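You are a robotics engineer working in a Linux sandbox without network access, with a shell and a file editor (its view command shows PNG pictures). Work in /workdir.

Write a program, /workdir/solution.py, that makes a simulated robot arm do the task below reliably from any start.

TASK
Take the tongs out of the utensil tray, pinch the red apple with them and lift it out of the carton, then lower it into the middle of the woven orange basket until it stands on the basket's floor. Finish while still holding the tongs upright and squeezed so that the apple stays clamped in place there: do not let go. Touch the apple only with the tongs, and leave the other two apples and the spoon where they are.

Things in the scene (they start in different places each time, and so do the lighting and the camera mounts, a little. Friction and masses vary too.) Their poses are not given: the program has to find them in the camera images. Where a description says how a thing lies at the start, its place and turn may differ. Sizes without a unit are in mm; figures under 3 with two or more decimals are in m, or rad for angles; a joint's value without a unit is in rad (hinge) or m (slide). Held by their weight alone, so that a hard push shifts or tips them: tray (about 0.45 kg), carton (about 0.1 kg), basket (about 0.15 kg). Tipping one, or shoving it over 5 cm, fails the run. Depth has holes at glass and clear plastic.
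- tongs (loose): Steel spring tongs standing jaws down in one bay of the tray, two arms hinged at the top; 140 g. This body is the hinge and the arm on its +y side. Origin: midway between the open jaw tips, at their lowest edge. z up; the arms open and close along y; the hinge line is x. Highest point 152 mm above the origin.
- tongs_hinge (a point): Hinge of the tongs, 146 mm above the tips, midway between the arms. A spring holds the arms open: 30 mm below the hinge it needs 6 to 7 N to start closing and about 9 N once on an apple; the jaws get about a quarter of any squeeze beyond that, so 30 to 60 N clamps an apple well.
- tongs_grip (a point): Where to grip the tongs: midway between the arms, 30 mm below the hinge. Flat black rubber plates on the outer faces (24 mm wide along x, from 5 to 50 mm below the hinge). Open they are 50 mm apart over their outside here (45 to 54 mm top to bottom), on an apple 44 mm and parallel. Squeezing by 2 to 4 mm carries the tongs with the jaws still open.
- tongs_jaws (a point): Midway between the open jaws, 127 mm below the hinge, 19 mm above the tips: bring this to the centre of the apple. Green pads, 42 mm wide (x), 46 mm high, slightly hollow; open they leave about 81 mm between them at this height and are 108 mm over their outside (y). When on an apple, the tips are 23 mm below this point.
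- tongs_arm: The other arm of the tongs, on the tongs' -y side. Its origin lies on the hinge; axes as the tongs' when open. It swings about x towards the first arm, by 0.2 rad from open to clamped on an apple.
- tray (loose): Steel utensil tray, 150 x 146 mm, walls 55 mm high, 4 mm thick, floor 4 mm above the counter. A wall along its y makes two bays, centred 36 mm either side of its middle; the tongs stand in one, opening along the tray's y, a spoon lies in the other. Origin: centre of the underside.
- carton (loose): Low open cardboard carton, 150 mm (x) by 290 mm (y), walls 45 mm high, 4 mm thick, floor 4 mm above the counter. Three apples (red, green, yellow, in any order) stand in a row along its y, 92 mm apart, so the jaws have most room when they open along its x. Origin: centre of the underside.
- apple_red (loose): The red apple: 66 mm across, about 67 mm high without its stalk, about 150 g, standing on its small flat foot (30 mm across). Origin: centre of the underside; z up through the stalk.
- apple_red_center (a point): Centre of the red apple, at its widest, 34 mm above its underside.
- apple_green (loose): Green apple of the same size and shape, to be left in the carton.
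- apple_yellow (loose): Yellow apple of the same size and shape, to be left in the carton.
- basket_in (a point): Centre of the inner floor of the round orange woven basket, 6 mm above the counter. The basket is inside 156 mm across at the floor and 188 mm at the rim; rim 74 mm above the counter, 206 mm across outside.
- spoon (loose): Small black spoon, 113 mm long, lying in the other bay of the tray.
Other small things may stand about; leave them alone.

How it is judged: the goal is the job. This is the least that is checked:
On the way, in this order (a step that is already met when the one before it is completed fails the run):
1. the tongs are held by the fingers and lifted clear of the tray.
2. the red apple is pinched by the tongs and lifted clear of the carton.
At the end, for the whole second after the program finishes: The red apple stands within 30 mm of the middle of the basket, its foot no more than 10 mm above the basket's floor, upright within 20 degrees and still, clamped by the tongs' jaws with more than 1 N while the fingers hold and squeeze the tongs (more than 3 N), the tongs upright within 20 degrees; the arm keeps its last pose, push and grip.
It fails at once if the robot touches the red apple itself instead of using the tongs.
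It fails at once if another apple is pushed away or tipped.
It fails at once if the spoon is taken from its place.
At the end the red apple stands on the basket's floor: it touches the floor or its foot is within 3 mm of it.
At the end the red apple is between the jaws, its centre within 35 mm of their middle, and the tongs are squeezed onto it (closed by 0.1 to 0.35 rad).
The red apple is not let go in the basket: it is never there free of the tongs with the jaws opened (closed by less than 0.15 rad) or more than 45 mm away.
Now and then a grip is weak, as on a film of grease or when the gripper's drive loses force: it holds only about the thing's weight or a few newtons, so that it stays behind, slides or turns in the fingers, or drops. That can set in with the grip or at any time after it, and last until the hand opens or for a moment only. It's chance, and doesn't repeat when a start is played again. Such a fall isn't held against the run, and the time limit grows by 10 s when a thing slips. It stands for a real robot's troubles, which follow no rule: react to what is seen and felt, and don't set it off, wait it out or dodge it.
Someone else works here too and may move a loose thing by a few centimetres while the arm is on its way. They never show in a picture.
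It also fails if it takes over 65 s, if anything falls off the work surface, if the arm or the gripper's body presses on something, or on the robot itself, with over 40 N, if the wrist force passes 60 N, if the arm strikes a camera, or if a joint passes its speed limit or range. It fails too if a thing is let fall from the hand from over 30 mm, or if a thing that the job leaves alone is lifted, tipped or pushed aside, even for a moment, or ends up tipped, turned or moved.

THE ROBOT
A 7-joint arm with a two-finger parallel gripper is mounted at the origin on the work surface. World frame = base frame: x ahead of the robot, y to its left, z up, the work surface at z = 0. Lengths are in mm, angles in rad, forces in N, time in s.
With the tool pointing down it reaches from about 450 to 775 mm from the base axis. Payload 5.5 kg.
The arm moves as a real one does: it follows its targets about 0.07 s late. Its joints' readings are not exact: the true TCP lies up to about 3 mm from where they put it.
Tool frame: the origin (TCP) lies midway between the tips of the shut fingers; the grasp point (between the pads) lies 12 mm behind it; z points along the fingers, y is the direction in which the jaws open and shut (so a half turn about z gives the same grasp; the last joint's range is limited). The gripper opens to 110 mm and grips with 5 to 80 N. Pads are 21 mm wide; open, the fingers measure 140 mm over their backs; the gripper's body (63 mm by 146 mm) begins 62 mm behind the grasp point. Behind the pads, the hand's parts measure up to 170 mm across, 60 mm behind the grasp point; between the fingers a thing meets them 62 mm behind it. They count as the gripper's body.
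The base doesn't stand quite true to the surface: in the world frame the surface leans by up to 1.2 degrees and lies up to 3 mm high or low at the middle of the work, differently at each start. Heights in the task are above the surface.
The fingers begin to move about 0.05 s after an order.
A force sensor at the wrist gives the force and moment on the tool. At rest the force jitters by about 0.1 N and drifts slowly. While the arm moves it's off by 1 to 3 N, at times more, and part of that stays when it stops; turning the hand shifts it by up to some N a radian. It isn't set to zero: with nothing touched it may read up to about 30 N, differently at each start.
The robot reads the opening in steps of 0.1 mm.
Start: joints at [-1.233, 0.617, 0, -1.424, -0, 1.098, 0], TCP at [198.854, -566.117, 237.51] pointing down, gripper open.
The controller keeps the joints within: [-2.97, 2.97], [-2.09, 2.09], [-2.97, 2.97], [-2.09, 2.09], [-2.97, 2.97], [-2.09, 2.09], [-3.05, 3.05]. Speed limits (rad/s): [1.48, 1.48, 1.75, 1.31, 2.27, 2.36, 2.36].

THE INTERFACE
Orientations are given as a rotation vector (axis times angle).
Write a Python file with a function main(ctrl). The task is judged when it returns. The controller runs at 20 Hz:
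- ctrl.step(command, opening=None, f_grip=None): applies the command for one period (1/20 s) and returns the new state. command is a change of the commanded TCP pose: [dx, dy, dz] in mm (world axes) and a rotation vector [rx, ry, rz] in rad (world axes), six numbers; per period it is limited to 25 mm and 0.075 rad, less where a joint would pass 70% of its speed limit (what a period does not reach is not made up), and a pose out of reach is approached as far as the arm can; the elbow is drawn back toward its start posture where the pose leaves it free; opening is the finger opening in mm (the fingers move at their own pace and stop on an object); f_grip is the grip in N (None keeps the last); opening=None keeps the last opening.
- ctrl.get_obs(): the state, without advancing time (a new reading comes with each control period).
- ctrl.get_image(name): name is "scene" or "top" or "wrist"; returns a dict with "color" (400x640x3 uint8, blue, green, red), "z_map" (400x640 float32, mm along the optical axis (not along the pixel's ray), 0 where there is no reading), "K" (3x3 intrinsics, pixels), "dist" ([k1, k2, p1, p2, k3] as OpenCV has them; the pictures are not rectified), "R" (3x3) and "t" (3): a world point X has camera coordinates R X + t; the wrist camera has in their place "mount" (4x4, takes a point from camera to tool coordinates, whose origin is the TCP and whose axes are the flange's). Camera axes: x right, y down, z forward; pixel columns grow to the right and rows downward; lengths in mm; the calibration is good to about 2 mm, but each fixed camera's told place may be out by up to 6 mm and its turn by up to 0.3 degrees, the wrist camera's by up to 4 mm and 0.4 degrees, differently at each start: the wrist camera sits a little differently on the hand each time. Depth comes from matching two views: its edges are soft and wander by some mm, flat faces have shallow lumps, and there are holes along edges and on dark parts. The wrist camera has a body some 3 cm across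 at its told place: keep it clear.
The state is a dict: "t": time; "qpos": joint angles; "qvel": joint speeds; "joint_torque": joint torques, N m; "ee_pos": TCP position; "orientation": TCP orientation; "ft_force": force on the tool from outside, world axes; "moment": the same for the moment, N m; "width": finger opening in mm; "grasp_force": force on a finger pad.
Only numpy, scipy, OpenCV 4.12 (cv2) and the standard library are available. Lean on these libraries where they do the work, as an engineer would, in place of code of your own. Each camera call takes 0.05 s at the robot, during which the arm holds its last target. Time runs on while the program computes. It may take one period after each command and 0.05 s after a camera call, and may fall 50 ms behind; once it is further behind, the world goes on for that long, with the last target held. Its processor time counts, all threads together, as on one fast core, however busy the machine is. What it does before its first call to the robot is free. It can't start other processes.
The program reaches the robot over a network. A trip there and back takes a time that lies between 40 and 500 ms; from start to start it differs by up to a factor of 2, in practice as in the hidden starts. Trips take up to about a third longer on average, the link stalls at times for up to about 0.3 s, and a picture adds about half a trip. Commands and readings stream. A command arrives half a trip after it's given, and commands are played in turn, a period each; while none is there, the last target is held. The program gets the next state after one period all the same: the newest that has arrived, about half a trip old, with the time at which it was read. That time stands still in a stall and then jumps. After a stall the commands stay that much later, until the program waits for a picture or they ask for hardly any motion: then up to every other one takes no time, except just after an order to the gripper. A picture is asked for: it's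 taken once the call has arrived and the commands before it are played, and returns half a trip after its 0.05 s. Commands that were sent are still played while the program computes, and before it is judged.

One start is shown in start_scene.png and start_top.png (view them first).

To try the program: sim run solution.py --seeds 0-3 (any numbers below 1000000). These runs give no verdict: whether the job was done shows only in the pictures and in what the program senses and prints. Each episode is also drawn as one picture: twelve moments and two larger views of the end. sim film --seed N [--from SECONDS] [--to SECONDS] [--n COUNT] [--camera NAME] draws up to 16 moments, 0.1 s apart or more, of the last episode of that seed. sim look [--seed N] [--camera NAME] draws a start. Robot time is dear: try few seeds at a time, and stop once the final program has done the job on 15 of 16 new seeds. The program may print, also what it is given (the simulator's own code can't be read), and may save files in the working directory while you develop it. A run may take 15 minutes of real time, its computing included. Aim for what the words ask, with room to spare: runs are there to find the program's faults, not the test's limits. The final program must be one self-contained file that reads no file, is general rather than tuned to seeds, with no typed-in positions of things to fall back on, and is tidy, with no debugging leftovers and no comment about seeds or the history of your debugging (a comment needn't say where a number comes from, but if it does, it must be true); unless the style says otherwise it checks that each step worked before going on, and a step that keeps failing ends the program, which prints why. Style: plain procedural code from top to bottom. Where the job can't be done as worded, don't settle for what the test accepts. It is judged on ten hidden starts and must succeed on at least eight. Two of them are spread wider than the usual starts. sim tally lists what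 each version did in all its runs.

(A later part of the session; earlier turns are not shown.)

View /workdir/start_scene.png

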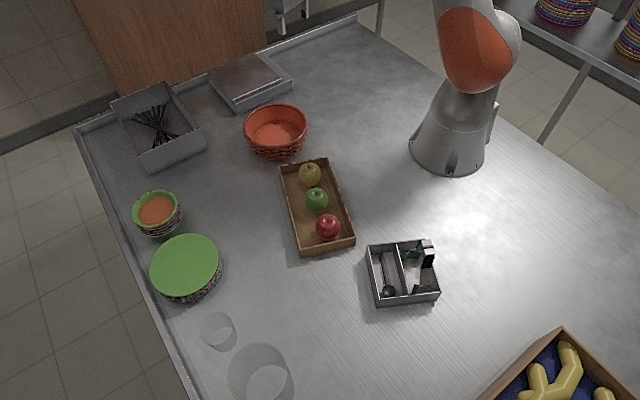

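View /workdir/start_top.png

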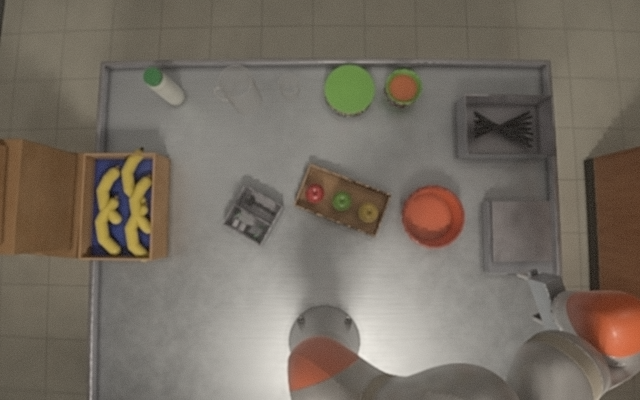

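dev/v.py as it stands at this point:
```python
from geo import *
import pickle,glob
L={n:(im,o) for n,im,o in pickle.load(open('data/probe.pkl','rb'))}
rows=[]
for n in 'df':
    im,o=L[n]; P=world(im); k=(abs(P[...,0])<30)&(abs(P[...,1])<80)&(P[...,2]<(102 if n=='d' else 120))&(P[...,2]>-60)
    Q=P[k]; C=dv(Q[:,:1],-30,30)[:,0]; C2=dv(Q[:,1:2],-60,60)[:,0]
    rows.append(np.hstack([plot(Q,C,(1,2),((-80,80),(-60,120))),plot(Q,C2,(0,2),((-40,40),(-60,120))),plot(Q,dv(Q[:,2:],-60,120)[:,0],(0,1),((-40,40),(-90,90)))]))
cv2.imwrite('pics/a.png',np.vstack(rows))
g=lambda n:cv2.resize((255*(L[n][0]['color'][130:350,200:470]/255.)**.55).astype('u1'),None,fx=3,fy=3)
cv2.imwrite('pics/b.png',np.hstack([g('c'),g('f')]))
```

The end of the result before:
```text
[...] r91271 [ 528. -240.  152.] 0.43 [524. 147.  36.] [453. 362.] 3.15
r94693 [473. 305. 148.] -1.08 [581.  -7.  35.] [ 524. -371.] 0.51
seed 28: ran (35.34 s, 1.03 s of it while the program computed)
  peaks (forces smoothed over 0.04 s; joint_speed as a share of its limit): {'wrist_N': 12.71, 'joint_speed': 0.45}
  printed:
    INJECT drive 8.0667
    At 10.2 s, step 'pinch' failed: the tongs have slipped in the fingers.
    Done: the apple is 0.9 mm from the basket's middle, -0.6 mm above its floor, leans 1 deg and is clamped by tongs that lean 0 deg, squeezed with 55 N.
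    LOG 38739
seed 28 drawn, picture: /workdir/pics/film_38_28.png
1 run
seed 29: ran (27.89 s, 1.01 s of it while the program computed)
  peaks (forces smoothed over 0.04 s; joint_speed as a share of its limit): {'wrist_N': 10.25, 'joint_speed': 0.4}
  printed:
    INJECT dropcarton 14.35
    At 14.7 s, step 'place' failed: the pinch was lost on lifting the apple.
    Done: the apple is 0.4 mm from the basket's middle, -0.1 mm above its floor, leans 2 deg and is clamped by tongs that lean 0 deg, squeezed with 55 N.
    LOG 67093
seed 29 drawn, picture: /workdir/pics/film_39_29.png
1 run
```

```bash
cd /workdir; sim run solution.py --seeds 100-107 | grep -v printed
```

```text
seed 100: ran (20.27 s, 0.62 s of it while the program computed)
  peaks (forces smoothed over 0.04 s; joint_speed as a share of its limit): {'wrist_N': 11.63, 'joint_speed': 0.35}
    Done: the apple is 0.5 mm from the basket's middle, -0.3 mm above its floor, leans 1 deg and is clamped by tongs that lean 0 deg, squeezed with 55 N.
seed 101: ran (23.68 s, 0.68 s of it while the program computed)
  peaks (forces smoothed over 0.04 s; joint_speed as a share of its limit): {'wrist_N': 8.67, 'joint_speed': 0.4}
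    Done: the apple is 0.7 mm from the basket's middle, 0.3 mm above its floor, leans 2 deg and is clamped by tongs that lean 0 deg, squeezed with 55 N.
seed 102: ran (22.23 s, 0.53 s of it while the program computed)
  peaks (forces smoothed over 0.04 s; joint_speed as a share of its limit): {'wrist_N': 10.24, 'joint_speed': 0.39}; upsets: ['basket was moved 26 mm at 15.4 s']
    Done: the apple is 1.0 mm from the basket's middle, -0.3 mm above its floor, leans 1 deg and is clamped by tongs that lean 0 deg, squeezed with 55 N.
seed 103: ran (26.36 s, 0.77 s of it while the program computed)
  peaks (forces smoothed over 0.04 s; joint_speed as a share of its limit): {'wrist_N': 10.66, 'joint_speed': 0.38}; upsets: ['basket was moved 18 mm at 2.8 s']
    Done: the apple is 1.7 mm from the basket's middle, 0.2 mm above its floor, leans 1 deg and is clamped by tongs that lean 0 deg, squeezed with 55 N.
seed 104: ran (21.13 s, 0.76 s of it while the program computed)
  peaks (forces smoothed over 0.04 s; joint_speed as a share of its limit): {'wrist_N': 10.19, 'joint_speed': 0.38}
    Done: the apple is 0.4 mm from the basket's middle, -0.3 mm above its floor, leans 1 deg and is clamped by tongs that lean 0 deg, squeezed with 55 N.
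seed 105: ran (23.56 s, 0.81 s of it while the program computed)
  peaks (forces smoothed over 0.04 s; joint_speed as a share of its limit): {'wrist_N': 8.81, 'joint_speed': 0.45}; upsets: ['basket was moved 29 mm at 17.4 s']
    Done: the apple is 0.9 mm from the basket's middle, 0.1 mm above its floor, leans 1 deg and is clamped by tongs that lean 0 deg, squeezed with 55 N.
seed 106: ran (24.61 s, 0.65 s of it while the program computed)
  peaks (forces smoothed over 0.04 s; joint_speed as a share of its limit): {'wrist_N': 9.19, 'joint_speed': 0.37}
    Done: the apple is 1.1 mm from the basket's middle, 0.1 mm above its floor, leans 1 deg and is clamped by tongs that lean 0 deg, squeezed with 55 N.
seed 107: ran (22.13 s, 0.17 s of it while the program computed)
  peaks (forces smoothed over 0.04 s; joint_speed as a share of its limit): {'wrist_N': 8.72, 'joint_speed': 0.45}
    Done: the apple is 0.5 mm from the basket's middle, 0.0 mm above its floor, leans 1 deg and is clamped by tongs that lean 0 deg, squeezed with 55 N.
seed 100 drawn, picture: /workdir/pics/film_47_100.png
seed 101 drawn, picture: /workdir/pics/film_47_101.png
seed 102 drawn, picture: /workdir/pics/film_47_102.png
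seed 103 drawn, picture: /workdir/pics/film_47_103.png
seed 104 drawn, picture: /workdir/pics/film_47_104.png
seed 105 drawn, picture: /workdir/pics/film_47_105.png
seed 106 drawn, picture: /workdir/pics/film_47_106.png
seed 107 drawn, picture: /workdir/pics/film_47_107.png
8 run
```

```bash
cd /workdir; sim run solution.py --seeds 108-115 | grep -v -e printed -e drawn
```

View /workdir/pics/film_47_105.png

```text
seed 108: ran (21.17 s, 0.43 s of it while the program computed)
  peaks (forces smoothed over 0.04 s; joint_speed as a share of its limit): {'wrist_N': 11.68, 'joint_speed': 0.35}; upsets: ['basket was moved 27 mm at 14.6 s']
    Done: the apple is 1.2 mm from the basket's middle, -0.3 mm above its floor, leans 2 deg and is clamped by tongs that lean 0 deg, squeezed with 55 N.
seed 109: ran (25.08 s, 0.41 s of it while the program computed)
  peaks (forces smoothed over 0.04 s; joint_speed as a share of its limit): {'wrist_N': 8.77, 'joint_speed': 0.44}
    Done: the apple is 0.4 mm from the basket's middle, 0.1 mm above its floor, leans 1 deg and is clamped by tongs that lean 0 deg, squeezed with 55 N.
seed 110: ran (24.95 s, 0.46 s of it while the program computed)
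  peaks (forces smoothed over 0.04 s; joint_speed as a share of its limit): {'wrist_N': 9.06, 'joint_speed': 0.4}
    Done: the apple is 0.5 mm from the basket's middle, -0.0 mm above its floor, leans 0 deg and is clamped by tongs that lean 0 deg, squeezed with 55 N.
seed 111: ran (21.74 s, 0.38 s of it while the program computed)
  peaks (forces smoothed over 0.04 s; joint_speed as a share of its limit): {'wrist_N': 8.26, 'joint_speed': 0.32}
    Done: the apple is 0.6 mm from the basket's middle, -0.2 mm above its floor, leans 1 deg and is clamped by tongs that lean 0 deg, squeezed with 55 N.
seed 112: ran (22.26 s, 0.3 s of it while the program computed)
  peaks (forces smoothed over 0.04 s; joint_speed as a share of its limit): {'wrist_N': 11.25, 'joint_speed': 0.34}
    Done: the apple is 0.6 mm from the basket's middle, -0.1 mm above its floor, leans 1 deg and is clamped by tongs that lean 0 deg, squeezed with 55 N.
seed 113: ran (20.77 s, 0.26 s of it while the program computed)
  peaks (forces smoothed over 0.04 s; joint_speed as a share of its limit): {'wrist_N': 8.79, 'joint_speed': 0.31}
    Done: the apple is 0.4 mm from the basket's middle, -0.2 mm above its floor, leans 0 deg and is clamped by tongs that lean 0 deg, squeezed with 55 N.
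seed 114: ran (24.32 s, 0.78 s of it while the program computed)
  peaks (forces smoothed over 0.04 s; joint_speed as a share of its limit): {'wrist_N': 7.64, 'joint_speed': 0.37}
    Done: the apple is 0.4 mm from the basket's middle, -0.0 mm above its floor, leans 1 deg and is clamped by tongs that lean 0 deg, squeezed with 55 N.
seed 115: ran (24.73 s, 0.42 s of it while the program computed)
  peaks (forces smoothed over 0.04 s; joint_speed as a share of its limit): {'wrist_N': 7.49, 'joint_speed': 0.36}
    Done: the apple is 0.4 mm from the basket's middle, 0.2 mm above its floor, leans 1 deg and is clamped by tongs that lean 0 deg, squeezed with 55 N.
8 run
```

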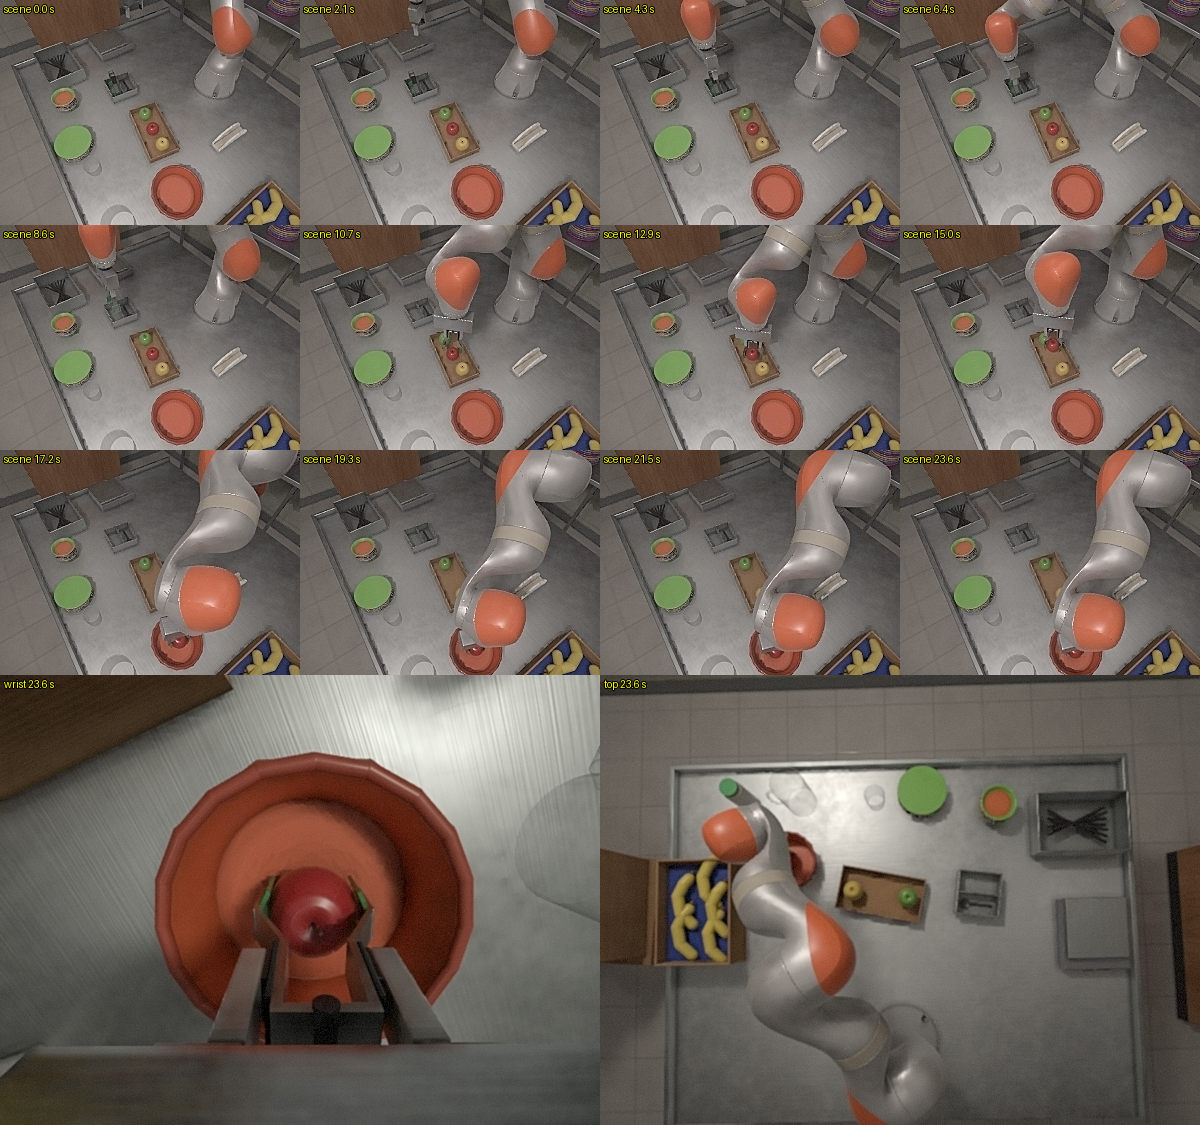

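```bash
cd /workdir; python3 - <<'E'
import cv2,numpy as np,glob
T=[]
for s in range(100,116):
    im=cv2.imread(glob.glob('pics/film_*_%d.png'%s)[0])
    a=im[40:215,70:230]; b=im[490:665,970:1130]; w=cv2.resize(im[740:1060,140:480],(186,175))
    t=cv2.resize(np.hstack([a,b,w]),None,fx=1.25,fy=1.25); cv2.putText(t,str(s),(3,15),0,.5,(0,255,255),1); T.append(t)
T+= [T[0]*0]*2
cv2.imwrite('pics/b.png',np.vstack([np.hstack(T[i:i+3]) for i in range(0,18,3)]))
E
sim tally | tail -8; grep -n -e 'print(' -e 'open(' solution.py; wc -l solution.py
```

View /workdir/pics/b.png

```text
version 10, dev/logged.py: 1 runs, on seeds 21; peak wrist force 11 N, highest fall 18 mm, largest shift of a thing to be left alone 0 mm
version 11, dev/logged.py: 2 runs, on seeds 22-23; peak wrist force 61 N, highest fall 26 mm, largest shift of a thing to be left alone 8 mm
version 12, dev/logged.py: 2 runs, on seeds 24-25; peak wrist force 11 N, highest fall 56 mm, largest shift of a thing to be left alone 2 mm
version 13, dev/logged.py: 1 runs, on seeds 26; peak wrist force 9 N, highest fall 37 mm, largest shift of a thing to be left alone 0 mm
version 14, dev/logged.py: 1 runs, on seeds 27; peak wrist force 8 N, highest fall 25 mm, largest shift of a thing to be left alone 0 mm
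version 15, dev/logged.py: 1 runs, on seeds 28; peak wrist force 13 N, highest fall 1 mm, largest shift of a thing to be left alone 0 mm
version 16, dev/logged.py: 1 runs, on seeds 29; peak wrist force 10 N, highest fall 19 mm, largest shift of a thing to be left alone 0 mm
version 17, solution.py as it stands: 16 runs, on seeds 100-115; peak wrist force 12 N, highest fall 0 mm, largest shift of a thing to be left alone 0 mm
700:                print(f"At {robot.obs['t']:.1f} s, step '{robot.step}' failed: {reason}.")
705:        print(f"Giving up: {reason}.")
707:    print(f"Done: the apple is {miss:.1f} mm from the basket's middle, {gap:.1f} mm above its floor, "
709 solution.py
```

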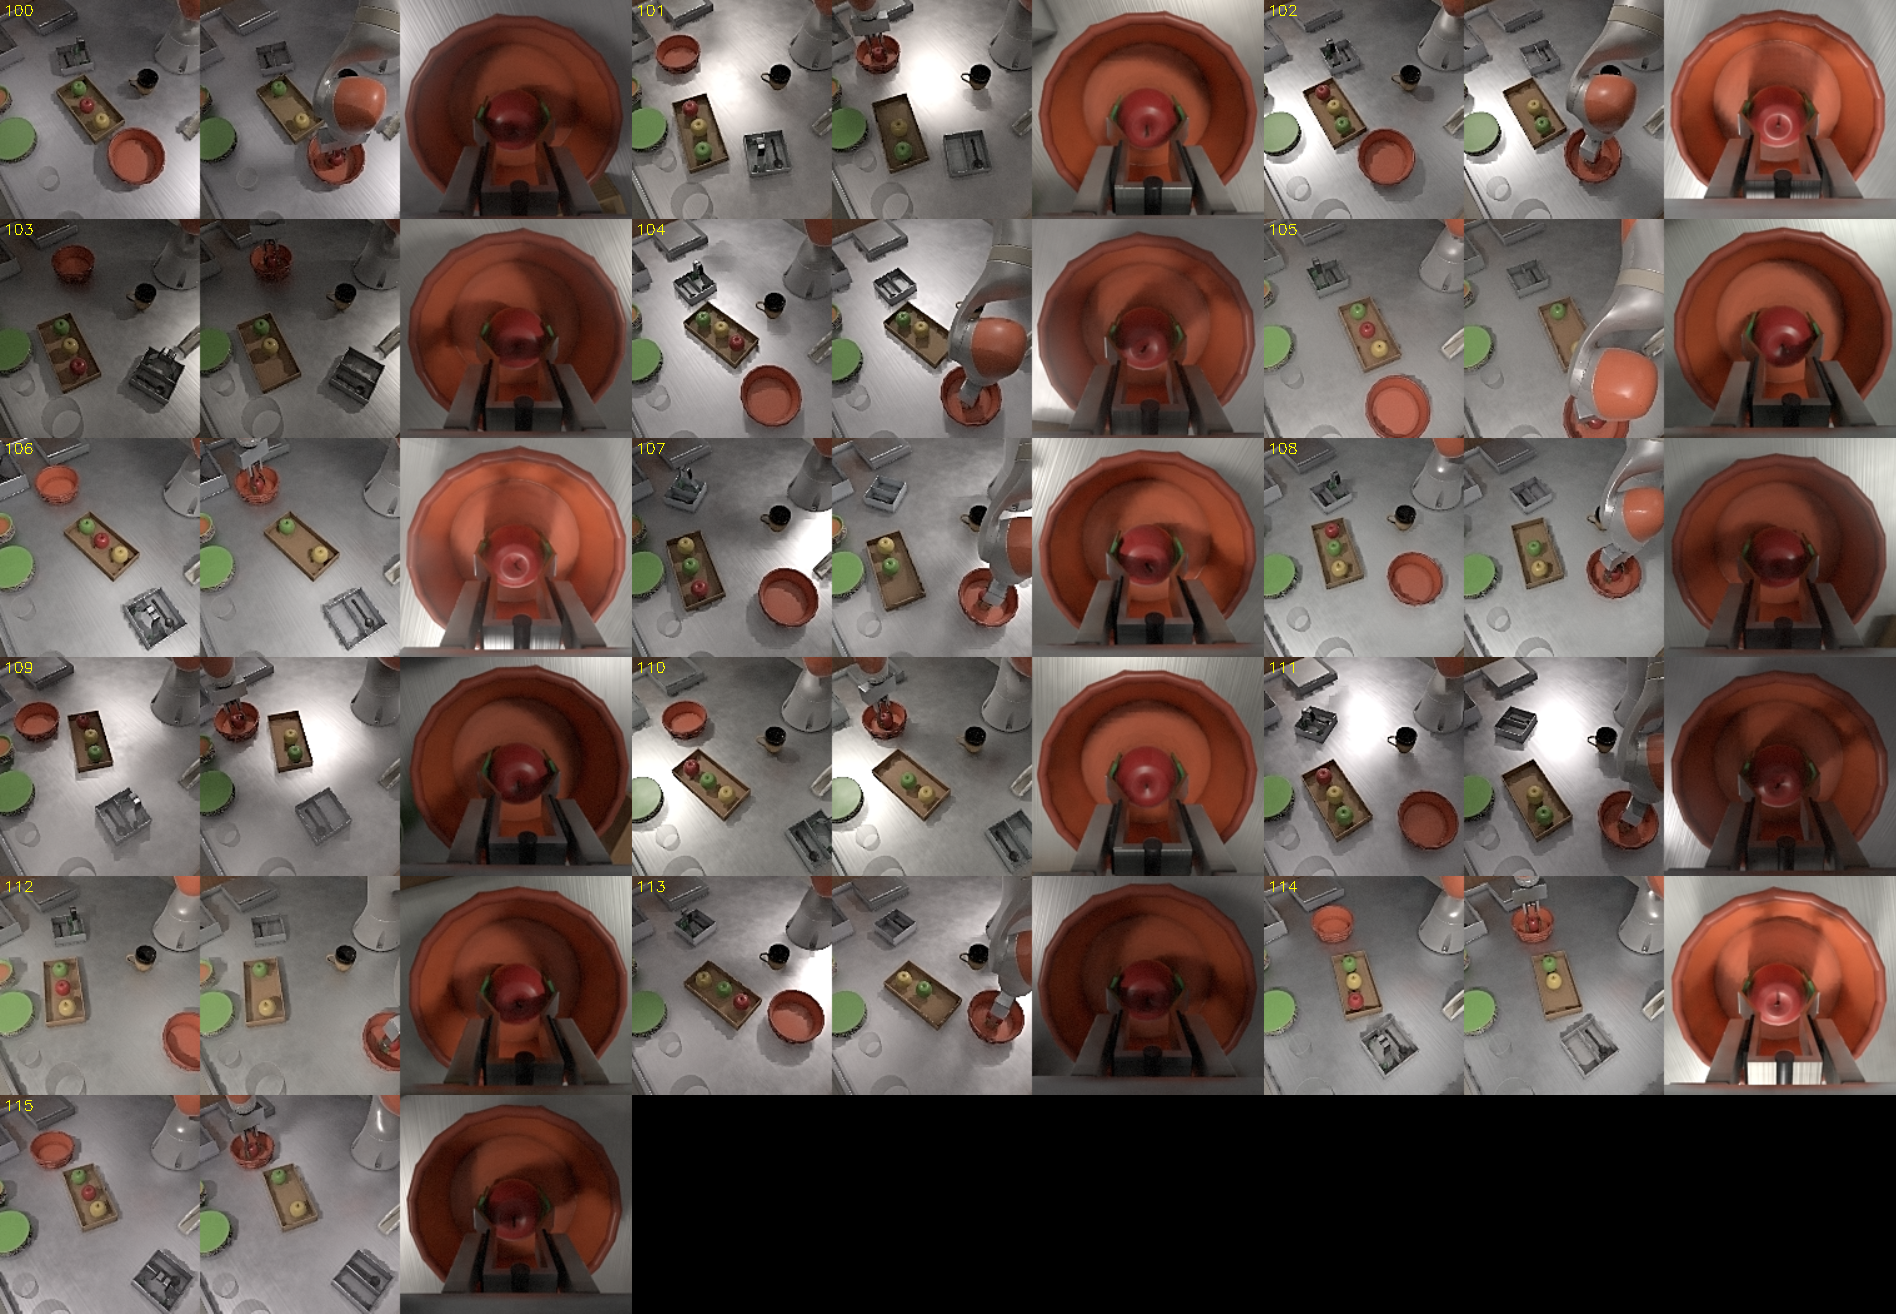

